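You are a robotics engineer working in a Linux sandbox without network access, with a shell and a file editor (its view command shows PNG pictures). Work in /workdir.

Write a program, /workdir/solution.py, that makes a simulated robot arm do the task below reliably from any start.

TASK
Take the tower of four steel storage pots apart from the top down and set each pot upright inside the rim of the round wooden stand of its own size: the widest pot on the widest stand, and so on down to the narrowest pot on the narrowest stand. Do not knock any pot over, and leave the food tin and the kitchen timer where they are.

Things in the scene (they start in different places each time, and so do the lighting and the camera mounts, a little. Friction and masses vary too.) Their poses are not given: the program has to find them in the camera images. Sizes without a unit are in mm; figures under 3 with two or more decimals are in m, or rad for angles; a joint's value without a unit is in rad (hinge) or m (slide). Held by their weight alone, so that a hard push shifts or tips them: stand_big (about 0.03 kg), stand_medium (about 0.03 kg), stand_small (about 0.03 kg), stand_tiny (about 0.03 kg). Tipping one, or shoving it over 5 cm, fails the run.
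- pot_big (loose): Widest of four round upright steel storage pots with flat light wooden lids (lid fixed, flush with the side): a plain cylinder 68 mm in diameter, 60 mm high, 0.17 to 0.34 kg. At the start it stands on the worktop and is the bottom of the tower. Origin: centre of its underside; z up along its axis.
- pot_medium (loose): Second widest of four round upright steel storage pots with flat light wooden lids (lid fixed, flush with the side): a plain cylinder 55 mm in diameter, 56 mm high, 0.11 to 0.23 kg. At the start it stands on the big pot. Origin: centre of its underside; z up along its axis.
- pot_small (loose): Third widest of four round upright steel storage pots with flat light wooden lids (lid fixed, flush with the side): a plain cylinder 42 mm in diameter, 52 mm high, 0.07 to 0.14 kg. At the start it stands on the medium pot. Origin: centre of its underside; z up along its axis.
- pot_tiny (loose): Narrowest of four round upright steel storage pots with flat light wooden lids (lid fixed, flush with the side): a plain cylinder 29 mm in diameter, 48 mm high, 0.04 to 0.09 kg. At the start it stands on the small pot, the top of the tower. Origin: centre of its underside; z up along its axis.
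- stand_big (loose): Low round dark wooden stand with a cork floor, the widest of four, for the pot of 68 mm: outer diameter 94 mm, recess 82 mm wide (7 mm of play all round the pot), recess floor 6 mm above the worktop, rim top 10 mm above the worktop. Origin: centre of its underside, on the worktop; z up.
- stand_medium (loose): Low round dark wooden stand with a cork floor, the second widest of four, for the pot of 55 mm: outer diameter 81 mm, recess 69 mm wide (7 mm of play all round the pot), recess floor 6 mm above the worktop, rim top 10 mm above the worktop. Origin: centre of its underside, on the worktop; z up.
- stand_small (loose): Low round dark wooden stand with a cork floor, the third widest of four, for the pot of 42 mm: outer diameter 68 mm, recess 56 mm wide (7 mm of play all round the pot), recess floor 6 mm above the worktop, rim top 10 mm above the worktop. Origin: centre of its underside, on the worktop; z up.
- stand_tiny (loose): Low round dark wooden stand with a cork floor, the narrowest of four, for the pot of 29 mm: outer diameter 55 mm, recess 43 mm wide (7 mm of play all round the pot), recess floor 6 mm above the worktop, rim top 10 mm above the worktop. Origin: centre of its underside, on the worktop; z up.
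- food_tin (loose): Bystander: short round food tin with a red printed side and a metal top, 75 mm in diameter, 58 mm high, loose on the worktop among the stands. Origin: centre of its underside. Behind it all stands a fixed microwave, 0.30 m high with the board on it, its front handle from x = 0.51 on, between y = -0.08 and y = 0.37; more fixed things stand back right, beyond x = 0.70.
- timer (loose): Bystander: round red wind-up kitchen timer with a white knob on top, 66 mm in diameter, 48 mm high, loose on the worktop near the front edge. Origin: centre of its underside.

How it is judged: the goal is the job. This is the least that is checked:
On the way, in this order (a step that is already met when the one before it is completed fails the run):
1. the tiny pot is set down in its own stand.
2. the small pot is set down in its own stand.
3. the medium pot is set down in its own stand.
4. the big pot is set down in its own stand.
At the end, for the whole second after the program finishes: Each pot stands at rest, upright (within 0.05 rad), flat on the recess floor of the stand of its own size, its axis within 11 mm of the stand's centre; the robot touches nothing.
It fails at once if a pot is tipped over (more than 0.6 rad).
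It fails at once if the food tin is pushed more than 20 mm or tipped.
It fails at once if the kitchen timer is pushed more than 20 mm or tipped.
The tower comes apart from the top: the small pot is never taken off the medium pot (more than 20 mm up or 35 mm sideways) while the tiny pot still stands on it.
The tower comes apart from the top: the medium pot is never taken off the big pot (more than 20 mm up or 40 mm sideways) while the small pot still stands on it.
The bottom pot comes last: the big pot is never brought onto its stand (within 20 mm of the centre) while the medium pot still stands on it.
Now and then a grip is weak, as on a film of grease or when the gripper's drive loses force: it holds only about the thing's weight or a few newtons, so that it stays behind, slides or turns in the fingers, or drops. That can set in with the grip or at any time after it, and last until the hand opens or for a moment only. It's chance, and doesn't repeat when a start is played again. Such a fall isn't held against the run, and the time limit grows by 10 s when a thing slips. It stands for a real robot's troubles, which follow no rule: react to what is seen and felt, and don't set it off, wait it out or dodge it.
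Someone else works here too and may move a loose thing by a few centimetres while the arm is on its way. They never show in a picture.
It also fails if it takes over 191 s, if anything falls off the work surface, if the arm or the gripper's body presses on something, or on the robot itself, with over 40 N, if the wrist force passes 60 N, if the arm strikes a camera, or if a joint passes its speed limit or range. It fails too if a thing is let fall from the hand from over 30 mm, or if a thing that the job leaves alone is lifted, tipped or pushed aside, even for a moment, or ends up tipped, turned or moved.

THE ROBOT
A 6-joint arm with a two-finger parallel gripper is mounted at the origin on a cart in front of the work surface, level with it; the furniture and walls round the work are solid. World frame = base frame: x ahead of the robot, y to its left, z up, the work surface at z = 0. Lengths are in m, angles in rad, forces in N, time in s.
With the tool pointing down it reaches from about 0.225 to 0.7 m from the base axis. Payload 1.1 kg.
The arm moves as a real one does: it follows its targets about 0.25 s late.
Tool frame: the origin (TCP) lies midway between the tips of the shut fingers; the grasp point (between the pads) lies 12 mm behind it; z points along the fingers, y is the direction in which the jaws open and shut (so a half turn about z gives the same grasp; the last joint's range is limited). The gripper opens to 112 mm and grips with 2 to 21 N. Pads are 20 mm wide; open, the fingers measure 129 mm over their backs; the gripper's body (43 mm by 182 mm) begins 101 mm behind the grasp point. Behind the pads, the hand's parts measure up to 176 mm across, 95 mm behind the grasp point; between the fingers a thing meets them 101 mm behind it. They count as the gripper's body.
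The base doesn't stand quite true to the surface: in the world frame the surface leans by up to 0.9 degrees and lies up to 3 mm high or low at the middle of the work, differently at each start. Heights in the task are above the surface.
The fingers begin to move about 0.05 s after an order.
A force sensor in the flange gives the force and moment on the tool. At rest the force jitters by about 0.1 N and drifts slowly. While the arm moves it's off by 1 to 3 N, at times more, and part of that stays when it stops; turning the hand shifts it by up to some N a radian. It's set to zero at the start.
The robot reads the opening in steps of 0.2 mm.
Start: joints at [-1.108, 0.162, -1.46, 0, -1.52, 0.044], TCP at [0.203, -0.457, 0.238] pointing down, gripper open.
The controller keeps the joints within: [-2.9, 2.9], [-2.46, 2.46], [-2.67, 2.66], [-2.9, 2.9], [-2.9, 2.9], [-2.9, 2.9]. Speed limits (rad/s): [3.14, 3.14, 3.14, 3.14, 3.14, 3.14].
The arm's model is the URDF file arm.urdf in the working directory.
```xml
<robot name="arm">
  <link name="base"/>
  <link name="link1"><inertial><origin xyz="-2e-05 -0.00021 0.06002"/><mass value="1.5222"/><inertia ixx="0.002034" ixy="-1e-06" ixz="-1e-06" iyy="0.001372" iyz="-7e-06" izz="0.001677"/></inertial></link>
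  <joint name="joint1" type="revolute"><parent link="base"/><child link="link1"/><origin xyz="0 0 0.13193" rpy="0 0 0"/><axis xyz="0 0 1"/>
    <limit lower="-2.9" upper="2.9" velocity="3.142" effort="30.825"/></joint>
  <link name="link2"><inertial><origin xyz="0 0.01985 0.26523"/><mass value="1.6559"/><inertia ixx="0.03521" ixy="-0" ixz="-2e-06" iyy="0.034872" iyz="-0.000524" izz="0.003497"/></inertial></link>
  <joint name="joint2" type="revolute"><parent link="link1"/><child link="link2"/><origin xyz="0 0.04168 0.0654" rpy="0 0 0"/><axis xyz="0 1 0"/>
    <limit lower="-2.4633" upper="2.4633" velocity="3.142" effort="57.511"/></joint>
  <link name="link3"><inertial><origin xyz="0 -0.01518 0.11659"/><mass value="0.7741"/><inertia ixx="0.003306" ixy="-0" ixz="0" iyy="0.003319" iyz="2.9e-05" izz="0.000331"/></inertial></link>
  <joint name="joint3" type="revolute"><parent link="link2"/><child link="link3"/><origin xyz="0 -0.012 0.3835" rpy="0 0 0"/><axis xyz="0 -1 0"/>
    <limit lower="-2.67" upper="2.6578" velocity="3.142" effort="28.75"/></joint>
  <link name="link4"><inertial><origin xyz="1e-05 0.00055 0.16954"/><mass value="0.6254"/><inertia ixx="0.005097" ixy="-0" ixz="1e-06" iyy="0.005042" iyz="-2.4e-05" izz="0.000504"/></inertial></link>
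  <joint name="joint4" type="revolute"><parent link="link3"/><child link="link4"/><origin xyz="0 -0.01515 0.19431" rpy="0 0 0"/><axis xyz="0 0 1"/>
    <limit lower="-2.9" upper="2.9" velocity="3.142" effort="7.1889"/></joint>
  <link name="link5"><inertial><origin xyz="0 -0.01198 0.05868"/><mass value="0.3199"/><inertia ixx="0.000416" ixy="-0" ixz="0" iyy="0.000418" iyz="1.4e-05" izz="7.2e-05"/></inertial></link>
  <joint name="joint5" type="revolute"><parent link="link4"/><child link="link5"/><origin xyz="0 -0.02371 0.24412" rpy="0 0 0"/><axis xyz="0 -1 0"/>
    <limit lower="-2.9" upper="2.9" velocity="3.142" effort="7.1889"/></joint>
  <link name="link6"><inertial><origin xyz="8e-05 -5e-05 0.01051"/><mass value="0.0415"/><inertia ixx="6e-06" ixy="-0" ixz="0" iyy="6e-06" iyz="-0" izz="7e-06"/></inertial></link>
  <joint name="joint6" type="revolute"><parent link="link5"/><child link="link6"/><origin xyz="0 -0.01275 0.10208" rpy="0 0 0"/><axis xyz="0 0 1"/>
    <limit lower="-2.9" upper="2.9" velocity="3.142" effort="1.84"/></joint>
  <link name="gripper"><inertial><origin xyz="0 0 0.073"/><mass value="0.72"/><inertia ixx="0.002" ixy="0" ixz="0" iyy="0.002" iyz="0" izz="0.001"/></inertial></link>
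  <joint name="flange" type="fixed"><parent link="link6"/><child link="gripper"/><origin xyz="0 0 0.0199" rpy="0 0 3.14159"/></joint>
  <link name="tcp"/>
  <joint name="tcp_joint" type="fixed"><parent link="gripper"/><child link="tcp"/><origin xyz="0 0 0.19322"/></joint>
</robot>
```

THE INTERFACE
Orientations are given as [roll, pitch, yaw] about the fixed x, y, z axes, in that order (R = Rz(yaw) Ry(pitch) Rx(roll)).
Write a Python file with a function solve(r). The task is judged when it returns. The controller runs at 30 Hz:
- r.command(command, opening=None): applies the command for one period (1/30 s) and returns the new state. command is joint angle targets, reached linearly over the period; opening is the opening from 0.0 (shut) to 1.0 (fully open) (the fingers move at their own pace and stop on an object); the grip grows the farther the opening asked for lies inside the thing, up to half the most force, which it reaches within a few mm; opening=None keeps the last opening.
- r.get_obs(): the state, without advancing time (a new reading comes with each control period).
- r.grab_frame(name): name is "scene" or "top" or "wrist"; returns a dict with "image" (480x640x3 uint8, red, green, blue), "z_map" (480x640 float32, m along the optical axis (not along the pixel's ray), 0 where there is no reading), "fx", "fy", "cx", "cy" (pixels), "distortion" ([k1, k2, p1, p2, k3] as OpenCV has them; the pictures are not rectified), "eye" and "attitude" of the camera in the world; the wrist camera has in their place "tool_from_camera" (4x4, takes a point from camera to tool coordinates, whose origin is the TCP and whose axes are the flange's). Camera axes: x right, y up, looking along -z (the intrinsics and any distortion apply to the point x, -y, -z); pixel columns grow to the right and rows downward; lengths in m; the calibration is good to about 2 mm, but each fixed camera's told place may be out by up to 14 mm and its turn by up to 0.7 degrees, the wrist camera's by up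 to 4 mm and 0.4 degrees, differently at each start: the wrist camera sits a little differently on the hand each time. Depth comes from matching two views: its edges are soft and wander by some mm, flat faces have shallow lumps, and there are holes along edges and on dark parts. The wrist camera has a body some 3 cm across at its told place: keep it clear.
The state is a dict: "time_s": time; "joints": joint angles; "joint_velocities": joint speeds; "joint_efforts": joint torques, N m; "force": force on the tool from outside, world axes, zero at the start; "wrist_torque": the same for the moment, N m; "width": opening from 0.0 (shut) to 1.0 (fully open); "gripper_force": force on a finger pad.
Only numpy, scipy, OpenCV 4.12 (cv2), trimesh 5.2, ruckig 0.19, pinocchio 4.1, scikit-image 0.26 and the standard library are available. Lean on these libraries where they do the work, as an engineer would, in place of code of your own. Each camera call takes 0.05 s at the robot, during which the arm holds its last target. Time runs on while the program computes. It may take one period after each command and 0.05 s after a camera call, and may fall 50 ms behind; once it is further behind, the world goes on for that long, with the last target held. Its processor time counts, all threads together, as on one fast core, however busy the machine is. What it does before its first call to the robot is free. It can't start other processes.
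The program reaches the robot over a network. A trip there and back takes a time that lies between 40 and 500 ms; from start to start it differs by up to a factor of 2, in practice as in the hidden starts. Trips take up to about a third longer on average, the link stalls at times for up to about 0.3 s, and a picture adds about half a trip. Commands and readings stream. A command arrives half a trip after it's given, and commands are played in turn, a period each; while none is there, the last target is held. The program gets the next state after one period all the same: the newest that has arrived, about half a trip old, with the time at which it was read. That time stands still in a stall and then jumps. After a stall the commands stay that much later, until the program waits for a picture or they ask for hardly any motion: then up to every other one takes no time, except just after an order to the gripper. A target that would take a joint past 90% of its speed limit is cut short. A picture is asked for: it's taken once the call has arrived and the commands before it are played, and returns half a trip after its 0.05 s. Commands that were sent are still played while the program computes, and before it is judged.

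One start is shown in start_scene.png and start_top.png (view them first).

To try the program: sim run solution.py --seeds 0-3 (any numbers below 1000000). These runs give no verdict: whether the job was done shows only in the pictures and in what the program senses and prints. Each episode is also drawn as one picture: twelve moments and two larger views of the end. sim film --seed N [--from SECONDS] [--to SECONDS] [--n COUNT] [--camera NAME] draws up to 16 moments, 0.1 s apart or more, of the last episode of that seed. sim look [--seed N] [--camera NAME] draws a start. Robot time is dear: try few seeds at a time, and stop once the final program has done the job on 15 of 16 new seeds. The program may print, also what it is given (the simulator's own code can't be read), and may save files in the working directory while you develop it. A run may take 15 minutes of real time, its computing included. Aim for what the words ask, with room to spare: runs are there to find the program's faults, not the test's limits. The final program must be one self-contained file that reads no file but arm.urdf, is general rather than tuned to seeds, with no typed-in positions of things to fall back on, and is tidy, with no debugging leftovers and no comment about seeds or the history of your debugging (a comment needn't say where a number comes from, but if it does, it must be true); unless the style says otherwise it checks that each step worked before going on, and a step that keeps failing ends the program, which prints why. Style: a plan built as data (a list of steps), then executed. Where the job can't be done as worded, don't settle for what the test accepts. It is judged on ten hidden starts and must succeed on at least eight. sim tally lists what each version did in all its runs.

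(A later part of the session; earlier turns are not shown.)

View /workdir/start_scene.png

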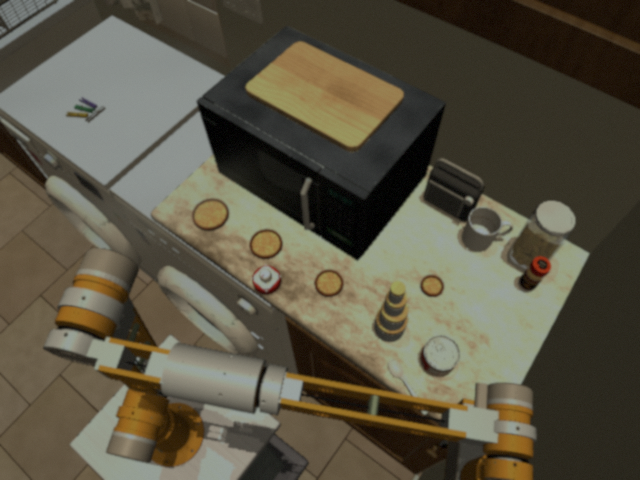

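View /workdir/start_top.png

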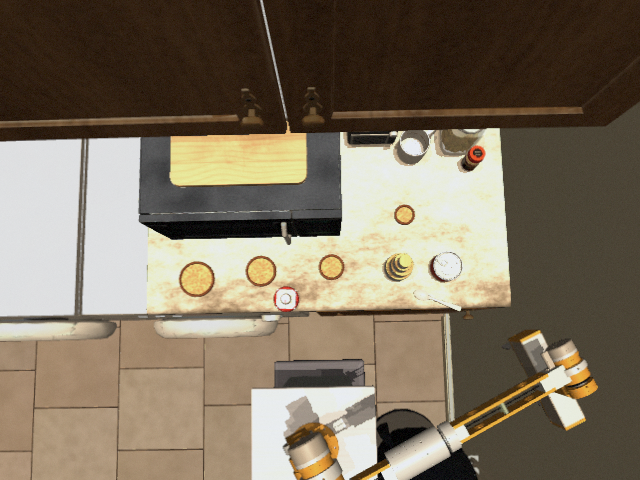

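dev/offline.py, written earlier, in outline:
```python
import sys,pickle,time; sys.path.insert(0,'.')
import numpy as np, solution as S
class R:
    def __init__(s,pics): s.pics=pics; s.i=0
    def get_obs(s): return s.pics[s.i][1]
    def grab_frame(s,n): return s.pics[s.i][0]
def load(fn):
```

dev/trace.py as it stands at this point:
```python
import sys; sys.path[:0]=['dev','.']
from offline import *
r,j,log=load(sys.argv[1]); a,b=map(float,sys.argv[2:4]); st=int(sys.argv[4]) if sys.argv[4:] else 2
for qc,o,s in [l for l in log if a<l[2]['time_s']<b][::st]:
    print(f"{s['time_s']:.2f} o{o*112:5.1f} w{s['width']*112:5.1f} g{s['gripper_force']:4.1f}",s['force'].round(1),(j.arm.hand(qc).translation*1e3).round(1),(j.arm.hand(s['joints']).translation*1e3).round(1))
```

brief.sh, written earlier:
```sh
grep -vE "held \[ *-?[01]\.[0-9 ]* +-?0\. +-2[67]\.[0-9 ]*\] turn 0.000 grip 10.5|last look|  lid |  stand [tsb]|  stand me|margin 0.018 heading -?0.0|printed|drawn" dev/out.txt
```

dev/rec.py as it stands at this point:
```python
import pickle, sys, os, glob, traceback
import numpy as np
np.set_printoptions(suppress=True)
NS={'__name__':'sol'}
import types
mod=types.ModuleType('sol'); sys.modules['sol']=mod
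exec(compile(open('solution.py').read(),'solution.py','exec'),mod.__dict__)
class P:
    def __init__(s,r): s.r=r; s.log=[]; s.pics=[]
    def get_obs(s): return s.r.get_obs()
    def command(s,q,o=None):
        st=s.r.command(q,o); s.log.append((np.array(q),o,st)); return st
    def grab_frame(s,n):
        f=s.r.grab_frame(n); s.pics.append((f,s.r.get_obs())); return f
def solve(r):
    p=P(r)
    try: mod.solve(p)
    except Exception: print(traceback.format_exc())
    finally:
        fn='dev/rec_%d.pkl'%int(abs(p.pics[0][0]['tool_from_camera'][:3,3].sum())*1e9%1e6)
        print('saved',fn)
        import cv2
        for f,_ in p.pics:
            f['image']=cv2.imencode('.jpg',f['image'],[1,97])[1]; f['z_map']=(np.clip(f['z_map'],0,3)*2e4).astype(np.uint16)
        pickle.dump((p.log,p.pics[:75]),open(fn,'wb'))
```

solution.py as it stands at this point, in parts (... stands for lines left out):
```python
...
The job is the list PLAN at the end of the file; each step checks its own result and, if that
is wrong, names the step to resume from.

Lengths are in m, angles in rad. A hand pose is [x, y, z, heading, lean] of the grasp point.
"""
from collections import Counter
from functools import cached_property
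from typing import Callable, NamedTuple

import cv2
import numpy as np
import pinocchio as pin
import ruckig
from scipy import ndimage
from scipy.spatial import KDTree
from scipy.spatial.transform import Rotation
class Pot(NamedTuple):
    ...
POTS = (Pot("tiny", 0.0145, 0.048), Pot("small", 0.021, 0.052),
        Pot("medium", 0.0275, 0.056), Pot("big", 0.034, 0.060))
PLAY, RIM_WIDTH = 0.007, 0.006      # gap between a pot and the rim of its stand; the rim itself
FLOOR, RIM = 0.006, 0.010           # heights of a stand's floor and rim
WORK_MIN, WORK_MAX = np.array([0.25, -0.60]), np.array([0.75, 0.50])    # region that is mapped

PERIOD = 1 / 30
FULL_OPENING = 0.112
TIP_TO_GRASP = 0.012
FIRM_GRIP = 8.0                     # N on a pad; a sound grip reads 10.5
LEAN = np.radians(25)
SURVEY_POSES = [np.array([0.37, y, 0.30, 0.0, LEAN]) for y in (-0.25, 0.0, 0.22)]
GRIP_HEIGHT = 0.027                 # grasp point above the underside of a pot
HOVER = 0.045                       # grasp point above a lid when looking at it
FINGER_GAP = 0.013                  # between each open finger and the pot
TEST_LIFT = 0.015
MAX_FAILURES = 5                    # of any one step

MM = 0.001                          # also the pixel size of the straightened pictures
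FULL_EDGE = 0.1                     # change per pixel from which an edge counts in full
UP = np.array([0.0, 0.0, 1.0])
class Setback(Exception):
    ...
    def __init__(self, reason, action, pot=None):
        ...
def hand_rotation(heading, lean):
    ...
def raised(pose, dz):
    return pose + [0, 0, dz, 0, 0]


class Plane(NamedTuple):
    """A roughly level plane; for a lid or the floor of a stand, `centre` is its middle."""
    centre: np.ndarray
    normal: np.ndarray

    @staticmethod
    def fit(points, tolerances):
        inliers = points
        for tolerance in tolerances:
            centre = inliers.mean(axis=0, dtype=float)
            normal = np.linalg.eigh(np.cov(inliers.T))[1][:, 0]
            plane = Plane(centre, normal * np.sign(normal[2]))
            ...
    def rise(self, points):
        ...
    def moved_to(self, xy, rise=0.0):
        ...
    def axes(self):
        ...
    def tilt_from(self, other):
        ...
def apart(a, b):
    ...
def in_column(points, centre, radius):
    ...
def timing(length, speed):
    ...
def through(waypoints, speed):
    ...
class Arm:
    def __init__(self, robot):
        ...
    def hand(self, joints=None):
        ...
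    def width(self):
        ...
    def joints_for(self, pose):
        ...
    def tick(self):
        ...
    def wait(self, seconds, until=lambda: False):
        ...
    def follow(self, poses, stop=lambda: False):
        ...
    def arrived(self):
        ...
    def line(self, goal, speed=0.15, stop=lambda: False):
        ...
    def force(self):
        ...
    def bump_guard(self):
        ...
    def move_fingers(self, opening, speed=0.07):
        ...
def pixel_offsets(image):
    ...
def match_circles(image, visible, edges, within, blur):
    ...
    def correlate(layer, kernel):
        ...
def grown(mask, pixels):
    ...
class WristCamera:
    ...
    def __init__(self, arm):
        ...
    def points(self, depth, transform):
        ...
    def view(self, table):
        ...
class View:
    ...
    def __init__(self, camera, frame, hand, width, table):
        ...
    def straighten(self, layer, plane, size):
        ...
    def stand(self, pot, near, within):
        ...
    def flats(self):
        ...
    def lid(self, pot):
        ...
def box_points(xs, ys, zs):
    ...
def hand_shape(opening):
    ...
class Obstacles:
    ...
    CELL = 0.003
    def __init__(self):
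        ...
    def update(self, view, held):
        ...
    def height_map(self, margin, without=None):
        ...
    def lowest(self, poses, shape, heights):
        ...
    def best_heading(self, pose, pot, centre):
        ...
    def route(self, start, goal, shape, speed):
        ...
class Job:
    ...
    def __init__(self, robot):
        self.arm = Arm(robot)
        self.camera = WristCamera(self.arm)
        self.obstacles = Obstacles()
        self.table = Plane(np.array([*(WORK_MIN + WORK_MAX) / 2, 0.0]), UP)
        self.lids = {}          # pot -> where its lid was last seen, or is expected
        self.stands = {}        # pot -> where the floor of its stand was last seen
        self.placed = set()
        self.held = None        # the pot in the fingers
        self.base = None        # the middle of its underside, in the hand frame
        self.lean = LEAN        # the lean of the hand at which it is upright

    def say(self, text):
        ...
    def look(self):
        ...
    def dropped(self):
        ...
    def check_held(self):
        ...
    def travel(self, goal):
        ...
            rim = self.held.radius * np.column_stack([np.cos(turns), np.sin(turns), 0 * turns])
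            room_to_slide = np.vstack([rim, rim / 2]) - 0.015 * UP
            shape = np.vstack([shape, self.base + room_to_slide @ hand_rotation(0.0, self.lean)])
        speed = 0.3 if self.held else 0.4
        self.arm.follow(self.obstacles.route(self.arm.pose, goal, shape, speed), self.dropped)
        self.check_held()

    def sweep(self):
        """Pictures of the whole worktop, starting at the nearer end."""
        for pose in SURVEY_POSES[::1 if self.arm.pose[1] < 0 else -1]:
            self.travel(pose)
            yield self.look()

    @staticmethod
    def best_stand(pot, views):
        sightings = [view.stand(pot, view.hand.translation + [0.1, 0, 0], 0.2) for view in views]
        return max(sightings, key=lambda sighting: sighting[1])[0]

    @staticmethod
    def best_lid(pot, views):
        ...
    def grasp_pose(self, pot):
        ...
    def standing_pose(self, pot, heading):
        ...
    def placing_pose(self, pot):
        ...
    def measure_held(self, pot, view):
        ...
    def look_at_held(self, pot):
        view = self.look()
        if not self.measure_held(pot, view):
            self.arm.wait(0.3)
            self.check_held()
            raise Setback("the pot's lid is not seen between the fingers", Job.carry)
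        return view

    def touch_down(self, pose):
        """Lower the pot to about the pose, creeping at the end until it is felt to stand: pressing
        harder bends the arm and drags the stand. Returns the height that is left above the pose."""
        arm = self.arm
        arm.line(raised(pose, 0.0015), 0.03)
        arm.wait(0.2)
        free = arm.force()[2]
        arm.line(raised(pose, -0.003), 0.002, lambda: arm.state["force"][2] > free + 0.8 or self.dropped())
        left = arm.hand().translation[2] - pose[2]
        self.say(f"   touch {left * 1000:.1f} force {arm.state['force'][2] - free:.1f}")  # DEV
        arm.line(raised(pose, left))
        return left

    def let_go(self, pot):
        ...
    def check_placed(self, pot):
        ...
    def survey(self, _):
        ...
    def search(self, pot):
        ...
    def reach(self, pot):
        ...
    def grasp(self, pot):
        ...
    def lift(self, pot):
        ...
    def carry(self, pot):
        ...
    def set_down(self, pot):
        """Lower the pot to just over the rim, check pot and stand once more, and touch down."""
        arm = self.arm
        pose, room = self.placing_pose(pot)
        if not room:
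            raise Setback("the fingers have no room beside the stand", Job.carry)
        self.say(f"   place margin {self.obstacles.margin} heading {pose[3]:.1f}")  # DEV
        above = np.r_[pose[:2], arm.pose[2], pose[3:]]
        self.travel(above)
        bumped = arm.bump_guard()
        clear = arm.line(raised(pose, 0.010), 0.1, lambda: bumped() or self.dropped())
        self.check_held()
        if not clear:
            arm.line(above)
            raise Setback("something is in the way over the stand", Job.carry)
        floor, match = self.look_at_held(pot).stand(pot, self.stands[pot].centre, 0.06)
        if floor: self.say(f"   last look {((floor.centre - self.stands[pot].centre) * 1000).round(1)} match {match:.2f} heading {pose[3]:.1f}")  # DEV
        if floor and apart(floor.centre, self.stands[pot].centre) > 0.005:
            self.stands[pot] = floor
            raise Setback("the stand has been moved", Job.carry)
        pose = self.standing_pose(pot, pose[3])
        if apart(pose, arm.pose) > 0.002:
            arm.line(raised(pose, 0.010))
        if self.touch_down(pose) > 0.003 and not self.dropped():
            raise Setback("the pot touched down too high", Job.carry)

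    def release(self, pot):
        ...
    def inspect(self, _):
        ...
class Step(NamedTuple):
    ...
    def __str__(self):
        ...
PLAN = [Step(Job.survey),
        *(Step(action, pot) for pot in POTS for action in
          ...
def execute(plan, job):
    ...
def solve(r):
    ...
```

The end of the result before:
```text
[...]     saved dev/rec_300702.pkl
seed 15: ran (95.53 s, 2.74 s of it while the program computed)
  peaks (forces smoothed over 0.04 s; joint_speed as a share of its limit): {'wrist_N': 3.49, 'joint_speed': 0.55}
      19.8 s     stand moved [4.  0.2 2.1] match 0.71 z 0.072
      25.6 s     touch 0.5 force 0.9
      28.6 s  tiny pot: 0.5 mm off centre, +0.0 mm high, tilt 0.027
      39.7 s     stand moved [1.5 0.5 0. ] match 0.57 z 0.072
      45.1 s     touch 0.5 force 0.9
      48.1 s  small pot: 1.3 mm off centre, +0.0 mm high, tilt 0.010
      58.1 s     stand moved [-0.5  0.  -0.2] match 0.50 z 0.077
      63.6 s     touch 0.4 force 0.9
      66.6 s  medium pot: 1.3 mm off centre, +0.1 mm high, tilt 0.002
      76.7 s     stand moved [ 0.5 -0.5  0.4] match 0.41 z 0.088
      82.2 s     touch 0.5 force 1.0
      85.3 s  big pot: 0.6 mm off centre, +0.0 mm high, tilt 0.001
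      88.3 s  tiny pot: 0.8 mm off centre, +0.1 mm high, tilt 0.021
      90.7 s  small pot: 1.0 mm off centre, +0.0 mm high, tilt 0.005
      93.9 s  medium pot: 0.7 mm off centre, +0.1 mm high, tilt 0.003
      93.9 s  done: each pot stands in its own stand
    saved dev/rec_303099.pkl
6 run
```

```bash
cd /workdir; python - <<'E'
import sys; sys.path[:0]=['dev','.']
from offline import *
import cv2
r,j,log=load('dev/rec_302648.pkl');ims=[]
orig=S.match_circles
def mc(*a,**k):
    o=orig(*a,**k); print('   ',o); return o
S.match_circles=mc
for r.i in(1,2,3):
    v=j.look();ims.append(v.image[...,::-1]);print([(f.centre.round(3),f.normal.round(2)) for f in v.flats]);v.lid(S.POTS[0])
cv2.imwrite('pics/m.png',np.hstack(ims))
E
```

View /workdir/pics/m.png

```text
[]
[(array([ 0.579, -0.278,  0.117]), array([0.01, 0.02, 1.  ])), (array([ 0.587, -0.264,  0.062]), array([-0.03,  0.09,  1.  ]))]
    (array([-0.0056, -0.0062]), np.float32(0.7731005), np.float32(0.5432328))
    (array([-0.01633333, -0.0165    ]), np.float32(0.66646284), np.float32(0.5314105))
[]
```

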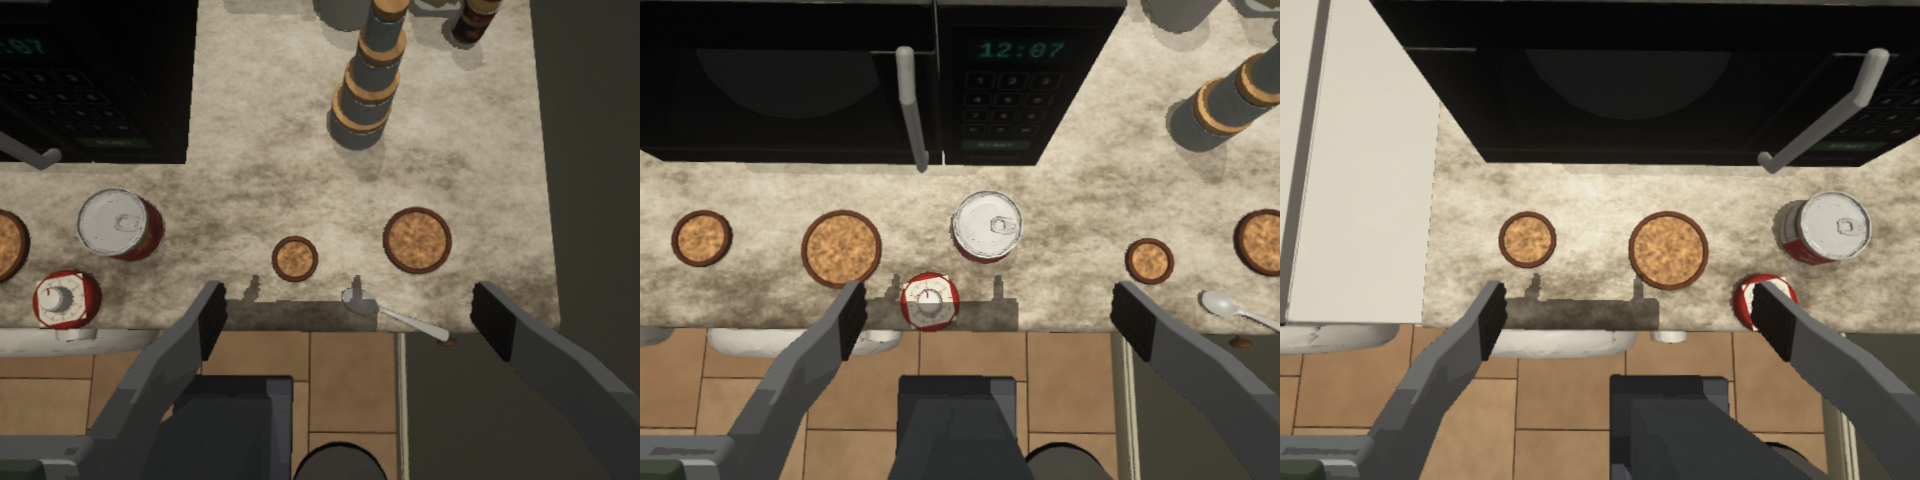

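```bash
cd /workdir; python - <<'E'
exec(open('dev/ed.py').read())
rep("SURVEY_POSES = [np.array([0.37, y, 0.30, 0.0, LEAN]) for y in (-0.25, 0.0, 0.22)]",
"SURVEY_POSES = [np.array([x, y, 0.30, 0.0, LEAN])       # viewpoints that cover the worktop\n                for x, y in ((0.37, -0.25), (0.50, -0.26), (0.37, 0.0), (0.37, 0.22))]")
rep("from typing","from itertools import cycle\nfrom typing")
rep("        self.placed = set()\n","        self.placed = set()\n        self.sweep_shifts = cycle((0.0, 0.04, -0.04))\n")
between("    def sweep(self):","    @staticmethod\n    def best_stand",'''    def sweep(self):
        """Pictures of the whole worktop, from the nearer end on and from new places each time."""
        shift = next(self.sweep_shifts)
        for pose in SURVEY_POSES[::1 if self.arm.pose[1] < 0 else -1]:
            self.travel(pose + [0, shift, 0, 0, 0])
            yield self.look()

''')
rep("""        arm.wait(0.2)
        free""","""        arm.wait(0.3)
        free""")
rep("free + 0.8","free + 1.2")
rep("self.touch_down(pose) > 0.003","self.touch_down(pose) > 0.0033")
save()
s=open('dev/rec.py').read()
s=s.replace("        st=s.r.command(q,o);","""        s.n=getattr(s,'n',0); s.k=getattr(s,'k',0); s.g=getattr(s,'g',0)
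        grip=bool(s.log) and s.log[-1][2]['gripper_force']>8
        if grip and s.n==0: s.g+=1
        s.n=s.n+1 if grip else 0
        if s.n==WHEN.get(s.g): s.k=8; s.w=s.log[-1][2]['width']; print('INJECT',s.log[-1][2]['time_s'])
        if s.k: s.k-=1; o=s.w+0.02
        st=s.r.command(q,o);""").replace("class P:","WHEN={2:85,4:100}\nclass P:")
open('dev/drop.py','w').write(s)
E
sim run dev/rec.py --seeds 13 > dev/out.txt; sim run dev/drop.py --seeds 16,17 >> dev/out.txt; sh dev/brief.sh; grep drawn dev/out.txt
```

```text
seed 13: ran (89.25 s, 2.66 s of it while the program computed)
  peaks (forces smoothed over 0.04 s; joint_speed as a share of its limit): {'wrist_N': 3.09, 'joint_speed': 0.4}; upsets: ['stand_tiny was moved 32 mm at 15.5 s']
      21.9 s     stand moved [-18.5 -25.5  -0.7] match 0.50 z 0.075
      27.4 s     touch 0.2 force 1.3
      30.3 s  tiny pot: 0.7 mm off centre, -0.0 mm high, tilt 0.020
      40.5 s     touch 0.0 force 1.2
      43.0 s  lift (small pot): the pot slips: it rose 15 mm, grip 10.5 N
      51.7 s     touch -0.0 force 1.4
      54.2 s  lift (small pot): the pot slips: it rose 15 mm, grip 10.5 N
      62.7 s     touch 0.0 force 1.3
      65.4 s  lift (small pot): the pot slips: it rose 15 mm, grip 10.5 N
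      74.2 s     touch -0.0 force 1.3
      76.7 s  lift (small pot): the pot slips: it rose 15 mm, grip 10.5 N
      85.2 s     touch 0.0 force 1.3
      87.7 s  lift (small pot): the pot slips: it rose 15 mm, grip 10.5 N
    Stopped: lift (small pot) keeps failing: the pot slips: it rose 15 mm, grip 10.5 N
    saved dev/rec_302648.pkl
1 run
seed 16: ran (88.33 s, 2.64 s of it while the program computed)
  peaks (forces smoothed over 0.04 s; joint_speed as a share of its limit): {'wrist_N': 2.87, 'joint_speed': 0.54}; upsets: ['stand_tiny was moved 20 mm at 21.1 s']
      22.6 s     stand moved [18.3 -2.7  0. ] match 0.83 z 0.075
      28.0 s     touch 0.1 force 1.4
      30.7 s  tiny pot: 0.6 mm off centre, +0.1 mm high, tilt 0.013
    INJECT 40.7917
      41.5 s     touch 1.6 force 1.4
      44.0 s  lift (small pot): the pot slips: it rose 15 mm, grip 10.5 N
    INJECT 51.95
      52.5 s     touch 0.3 force 1.3
      54.9 s  lift (small pot): the pot slips: it rose 15 mm, grip 10.5 N
      63.2 s     touch -0.0 force 1.3
      65.6 s  lift (small pot): the pot slips: it rose 15 mm, grip 10.5 N
      73.8 s     touch 0.0 force 1.4
      76.2 s  lift (small pot): the pot slips: it rose 15 mm, grip 10.5 N
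      84.5 s     touch -0.0 force 1.3
      86.9 s  lift (small pot): the pot slips: it rose 15 mm, grip 10.5 N
    Stopped: lift (small pot) keeps failing: the pot slips: it rose 15 mm, grip 10.5 N
    saved dev/rec_303998.pkl
seed 17: ran (91.72 s, 2.6 s of it while the program computed)
  peaks (forces smoothed over 0.04 s; joint_speed as a share of its limit): {'wrist_N': 44.35, 'joint_speed': 0.53}
      22.5 s     stand moved [ 2.3 -1.7 -0.1] match 0.70 z 0.074
      28.4 s     touch 0.0 force 1.4
      31.4 s  tiny pot: 2.0 mm off centre, -0.1 mm high, tilt 0.017
    INJECT 40.475
      41.2 s  carry (small pot): the pot fell out of the fingers
      61.5 s  grasp (small pot): the pot is not between the fingers
      68.9 s  grasp (small pot): the pot is not between the fingers
      75.9 s  grasp (small pot): the pot is not between the fingers
      82.8 s  grasp (small pot): the pot is not between the fingers
      90.2 s  grasp (small pot): the pot is not between the fingers
    Stopped: grasp (small pot) keeps failing: the pot is not between the fingers
    saved dev/rec_305652.pkl
2 run
seed 13 drawn, picture: /workdir/pics/film_20_13.png
seed 16 drawn, picture: /workdir/pics/film_22_16.png
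seed 17 drawn, picture: /workdir/pics/film_22_17.png
```

```bash
cd /workdir; sed -n '/seed 17: ran/,$p' dev/out.txt | tail -28; python - <<'E'
import sys; sys.path[:0]=['dev','.']
from offline import *
import cv2
orig=S.match_circles
def mc(*a,**k):
    o=orig(*a,**k); print('   ',o); return o
S.match_circles=mc
ims=[]
for fn,ts in (('302648',[38]),('303998',[60]),('305652',[42,50,57,66])):
    r,j,log=load(f'dev/rec_{fn}.pkl');print([round(p[1]['time_s'],1) for p in r.pics])
    for t in ts:
        r.i=next(i for i,p in enumerate(r.pics) if p[1]['time_s']>t)
        v=j.look();ims.append(v.image[...,::-1]);print(r.get_obs()['time_s'],v.hand.translation,[(f.centre.round(3),f.normal.round(2)) for f in v.flats]);v.lid(S.POTS[1])
cv2.imwrite('pics/m.png',np.vstack([np.hstack(ims[:3]),np.hstack(ims[3:])]))
E
sim film --seed 17 --from 39.5 --to 62 --n 16 --camera scene
```

View /workdir/pics/m.png

```text
      19.3 s     held [  0.9  -0.  -27.3] turn 0.000 grip 10.5
      22.5 s     held [  0.5  -0.  -27.4] turn 0.000 grip 10.5
      22.5 s     stand moved [ 2.3 -1.7 -0.1] match 0.70 z 0.074
      22.5 s     place margin 0.018 heading 0.0
      25.6 s     held [  0.6  -0.  -27.4] turn 0.000 grip 10.5
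      25.6 s     last look [1.4 0.3 0.1] match 0.24 heading 0.0
      28.4 s     touch 0.0 force 1.4
      31.4 s  tiny pot: 2.0 mm off centre, -0.1 mm high, tilt 0.017
      33.9 s     lid [ 0.4263 -0.1912  0.171 ] moved [-0.2  3.4 -0. ]
      36.2 s     grasp margin 0.018 heading 0.0 shift [ 0.2 -0.4 -0.4]
      38.6 s     held [ -0.   -0.  -27.3] turn 0.000 grip 10.5
    INJECT 40.475
      41.2 s  carry (small pot): the pot fell out of the fingers
      57.4 s     lid [ 0.7298 -0.4301  0.1066] moved [ 8.2 -1.7  0.7]
      61.5 s  grasp (small pot): the pot is not between the fingers
      64.6 s     lid [ 0.73   -0.4307  0.107 ] moved [ 0.2 -0.6  0.4]
      68.9 s  grasp (small pot): the pot is not between the fingers
      71.9 s     lid [ 0.73   -0.4307  0.1069] moved [ 0.   0.1 -0. ]
      75.9 s  grasp (small pot): the pot is not between the fingers
      79.0 s     lid [ 0.7302 -0.4306  0.107 ] moved [0.2 0.  0. ]
      82.8 s  grasp (small pot): the pot is not between the fingers
      85.9 s     lid [ 0.73   -0.4308  0.1069] moved [-0.2 -0.1 -0. ]
      90.2 s  grasp (small pot): the pot is not between the fingers
    Stopped: grasp (small pot) keeps failing: the pot is not between the fingers
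    saved dev/rec_305652.pkl
seed 16 drawn, picture: /workdir/pics/film_22_16.png
seed 17 drawn, picture: /workdir/pics/film_22_17.png
2 run
[0.2, 3.2, 5.2, 7.6, 10.0, 14.1, 16.2, 18.5, 21.9, 24.8, 30.3, 32.8, 34.9, 37.3, 44.0, 46.1, 48.4, 55.2, 57.2, 59.6, 66.4, 68.5, 70.8, 77.7, 79.7, 82.2]
44.025 [ 0.5985507  -0.29074975  0.21324932] [(array([ 0.725, -0.429,  0.104]), array([-0.01,  0.01,  1.  ])), (array([ 0.599, -0.291,  0.168]), array([ 0.01, -0.01,  1.  ]))]
    (array([-0.001,  0.001]), np.float32(1.0), np.float32(0.86306304))
    (array([0.00028571, 0.        ]), np.float32(1.0), np.float32(0.9633006))
[0.2, 3.3, 5.2, 7.6, 9.8, 13.8, 15.9, 18.0, 22.6, 25.4, 30.7, 34.6, 36.7, 39.1, 45.4, 47.4, 49.6, 55.8, 57.8, 60.0, 66.5, 68.5, 70.7, 77.1, 79.0, 81.2]
66.5 [ 0.59919584 -0.28168097  0.21799538] [(array([ 0.722, -0.427,  0.11 ]), array([-0.  ,  0.01,  1.  ])), (array([ 0.599, -0.281,  0.173]), array([ 0.01, -0.  ,  1.  ]))]
    (array([-0.0005,  0.001 ]), np.float32(1.0), np.float32(0.9340093))
    (array([0.0005, 0.    ]), np.float32(1.0), np.float32(0.9660138))
[0.3, 3.3, 5.5, 8.2, 10.7, 14.6, 16.8, 19.3, 22.5, 25.6, 31.4, 33.9, 36.2, 38.6, 43.5, 46.1, 48.5, 51.1, 53.5, 57.4, 64.6, 71.9, 79.0, 85.9]
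43.525 [ 0.41802963 -0.05178121  0.24988008] [(array([ 0.445, -0.368,  0.055]), array([0.05, 0.02, 1.  ])), (array([ 0.424, -0.187,  0.119]), array([-0.  , -0.01,  1.  ]))]
    (array([-0.00642857, -0.00028571]), np.float32(0.5249552), np.float32(0.6541847))
    (array([0.0005, 0.01  ]), np.float32(1.0), np.float32(0.4352374))
51.0583 [0.37006175 0.0398683  0.29999863] [(array([ 0.423, -0.186,  0.119]), array([-0.  , -0.02,  1.  ]))]
    (array([-0.001 , -0.0095]), np.float32(1.0), np.float32(0.45886183))
57.4083 [ 0.72263806 -0.42655145  0.15108274] [(array([ 0.73 , -0.43 ,  0.107]), array([ 0.01, -0.02,  1.  ]))]
    (array([ 0.00016667, -0.00016667]), np.float32(1.0), np.float32(0.9126285))
71.925 [ 0.72747684 -0.43021634  0.14804307] [(array([ 0.73 , -0.431,  0.107]), array([ 0.  , -0.02,  1.  ]))]
    (array([ 0.00016667, -0.00016667]), np.float32(1.0), np.float32(0.91928136))
picture: /workdir/pics/part_0_17.png
```

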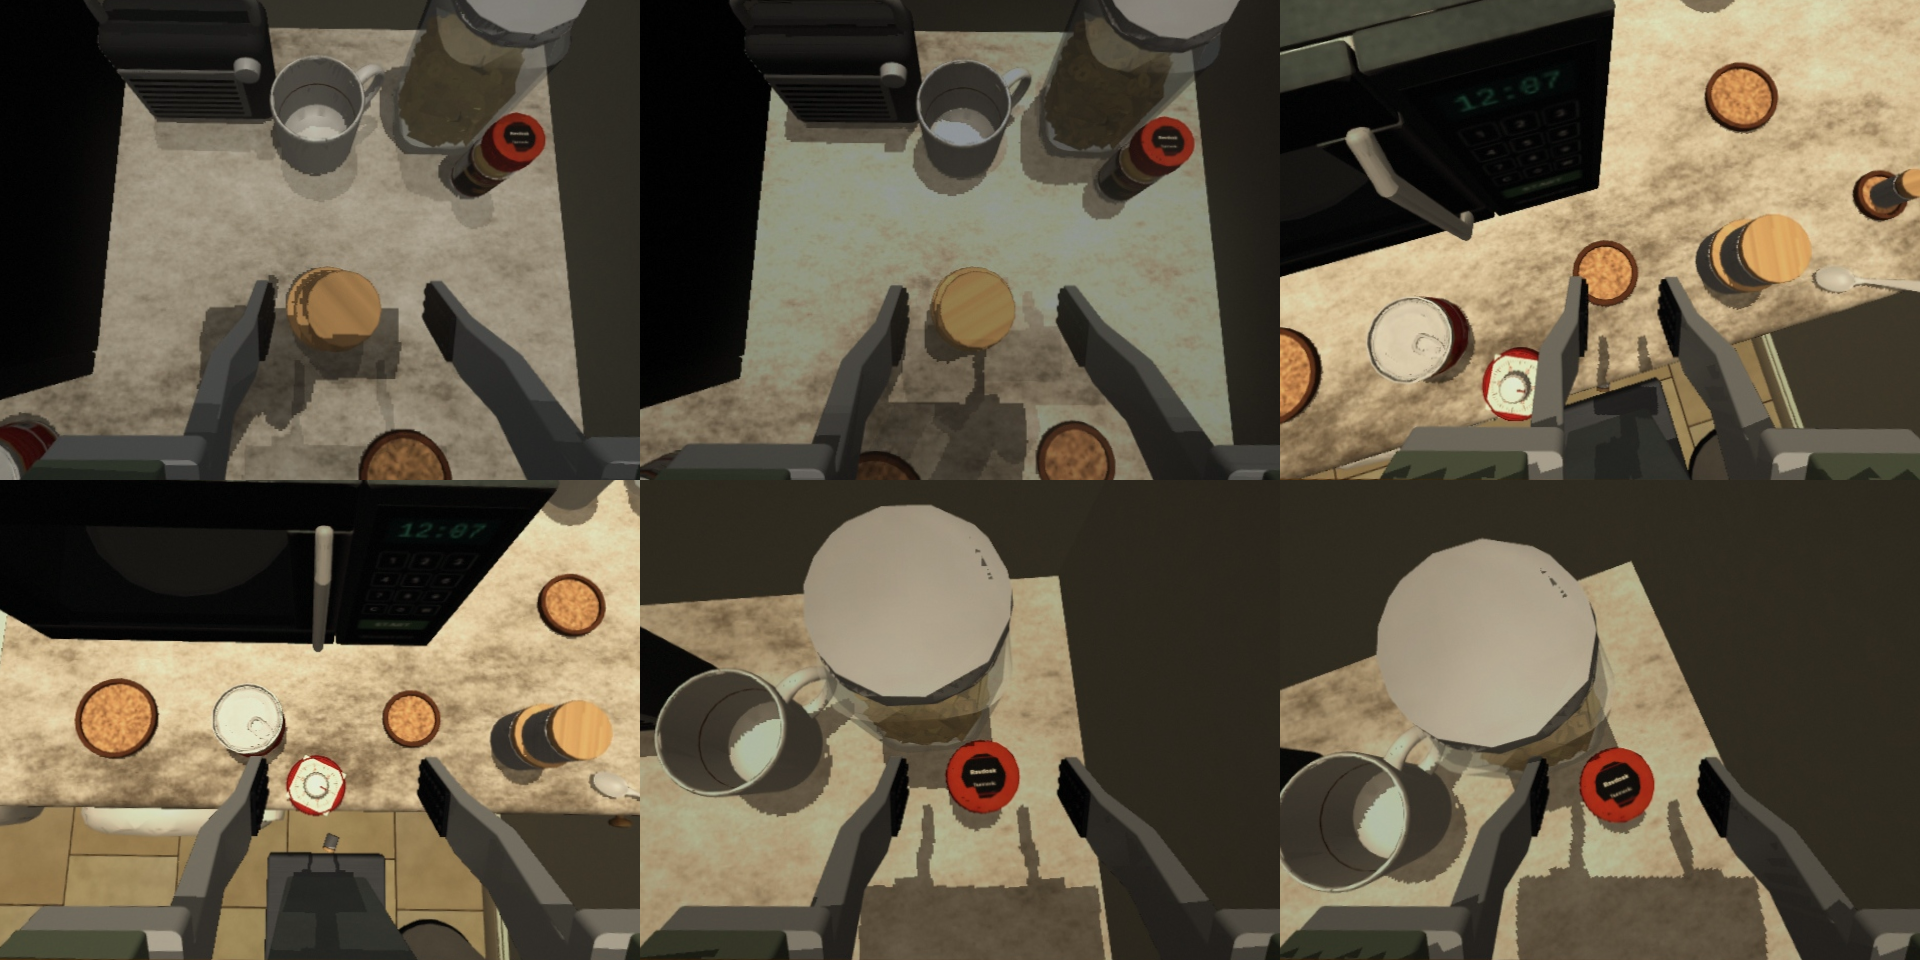

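```bash
cd /workdir; sim film --seed 17 --from 40.4 --to 42.6 --n 16 --camera top; python dev/trace.py dev/rec_305652.pkl 38.6 42 3
```

```text
picture: /workdir/pics/part_1_17.png
38.73 o 32.0 w 42.1 g10.5 [-1.9 -1.6 -1.9] [ 426.4 -190.9  161.1] [ 426.3 -191.   160.9]
38.83 o 32.0 w 42.1 g10.5 [-2.  -1.6 -1.7] [ 426.4 -190.9  165.9] [ 426.3 -191.   160.9]
38.93 o 32.0 w 42.1 g10.5 [-2.  -1.7 -1.9] [ 426.4 -190.9  172.9] [ 426.3 -191.   161. ]
39.04 o 32.0 w 42.1 g10.5 [-1.9 -1.5 -1.6] [ 426.4 -190.9  180. ] [ 426.3 -191.   161. ]
39.13 o 32.0 w 42.1 g10.5 [-1.9 -1.5 -1.5] [ 426.4 -190.9  186.2] [ 426.3 -191.   161.2]
39.24 o 32.0 w 42.1 g10.5 [-0.9 -1.5 -2. ] [ 426.4 -190.9  186.9] [ 426.1 -190.9  163.3]
39.34 o 32.0 w 42.1 g10.5 [-1.1 -1.7 -2. ] [ 426.4 -190.2  186.9] [ 426.3 -191.   168. ]
39.44 o 32.0 w 42.1 g10.5 [-1.2 -2.  -2.1] [ 426.2 -187.2  186.9] [ 426.4 -191.1  174.2]
39.49 o 32.0 w 42.1 g10.5 [-0.8 -1.4 -1.4] [ 425.7 -179.4  186.9] [ 426.5 -191.2  177.4]
39.64 o 32.0 w 42.1 g10.5 [-1.3 -1.9 -1.6] [ 424.9 -165.   186.9] [ 426.6 -191.2  184. ]
39.73 o 32.0 w 42.1 g10.5 [-1.4 -2.2 -1.8] [ 423.6 -144.8  186.9] [ 426.5 -190.8  185.4]
39.83 o 32.0 w 42.1 g10.5 [-1.3 -1.8 -1.5] [ 422.2 -121.3  185.2] [ 426.4 -189.8  186.3]
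39.94 o 32.0 w 42.1 g10.5 [-1.6 -2.  -2. ] [420.8 -97.7 177.3] [ 426.7 -188.7  187.9]
40.04 o 32.0 w 42.1 g10.5 [-2.2 -5.1 -2.4] [419.6 -77.6 162.5] [ 425.9 -187.1  189.3]
40.14 o 32.0 w 42.1 g10.5 [-1.3 -1.3 -1.4] [418.8 -63.2 141. ] [ 426.1 -176.1  189.4]
40.24 o 32.0 w 42.1 g10.5 [-1.3 -2.1 -1.4] [418.3 -55.4 116.4] [ 425.3 -160.7  189.3]
40.34 o 32.0 w 42.1 g10.5 [-0.6 -3.4 -1.5] [418.1 -52.4  97.2] [ 424.5 -141.1  188.2]
40.42 o 32.0 w 42.1 g10.5 [-1.2 -3.2 -0.7] [418.1 -51.8  84.8] [ 423.7 -123.   184.6]
40.55 o 44.4 w 42.1 g10.5 [-1.5 -0.2 -0.6] [418.1 -51.8  79.3] [423.2 -94.8 172.4]
40.64 o 44.4 w 42.1 g10.5 [-1.8 -0.5 -0.5] [418.1 -51.8  79. ] [422.4 -79.6 158.2]
40.74 o 44.4 w 42.1 g10.5 [-1.4 -1.3 -0.9] [418.1 -51.8  79. ] [422.1 -67.3 139.1]
40.84 o 32.0 w 42.1 g10.5 [-0.8 -1.4 -1.2] [418.1 -51.8  79. ] [421.6 -59.5 119.5]
40.94 o 32.0 w 43.7 g 0.0 [-0.9 -0.6 -1.3] [418.1 -51.8  79. ] [421.5 -55.3 104.1]
41.03 o 32.0 w 44.2 g 0.0 [-2.1 -1.5 -0.5] [418.1 -51.8  79. ] [421.5 -53.3  94.5]
41.14 o 32.0 w 44.4 g 0.0 [-0.2 -1.5 -0.7] [418.1 -51.8  79. ] [420.5 -52.3  87.1]
41.24 o 32.0 w 36.2 g 0.0 [-0.8 -1.6 -0.3] [418.1 -51.8  79. ] [419.7 -52.   83.3]
41.33 o 32.0 w 32.6 g 0.0 [-1.5 -1.2 -0.3] [418.1 -51.8  79.8] [419.1 -51.9  81.4]
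41.42 o 32.0 w 32.1 g 0.0 [-1.7 -1.2 -0.3] [418.1 -51.8  85.6] [418.7 -51.9  80.3]
41.54 o 32.0 w 32.1 g 0.0 [-1.2 -1.3 -0.1] [418.1 -51.8 100. ] [418.4 -51.9  79.6]
41.64 o 32.0 w 32.1 g 0.0 [-1.4 -1.4  0. ] [418.1 -51.8 123.2] [418.3 -51.8  79.3]
41.74 o 32.0 w 32.1 g 0.0 [-1.3 -1.3 -0.1] [418.1 -51.8 152. ] [418.2 -51.8  79.1]
41.83 o 32.0 w 32.1 g 0.0 [-1.  -1.1 -0. ] [418.1 -51.8 181.9] [418.  -51.8  79.1]
41.94 o 32.0 w 32.1 g 0.0 [-1.7 -1.  -1.8] [418.1 -51.8 210.1] [415.4 -52.   79.8]
```

View /workdir/pics/part_1_17.png

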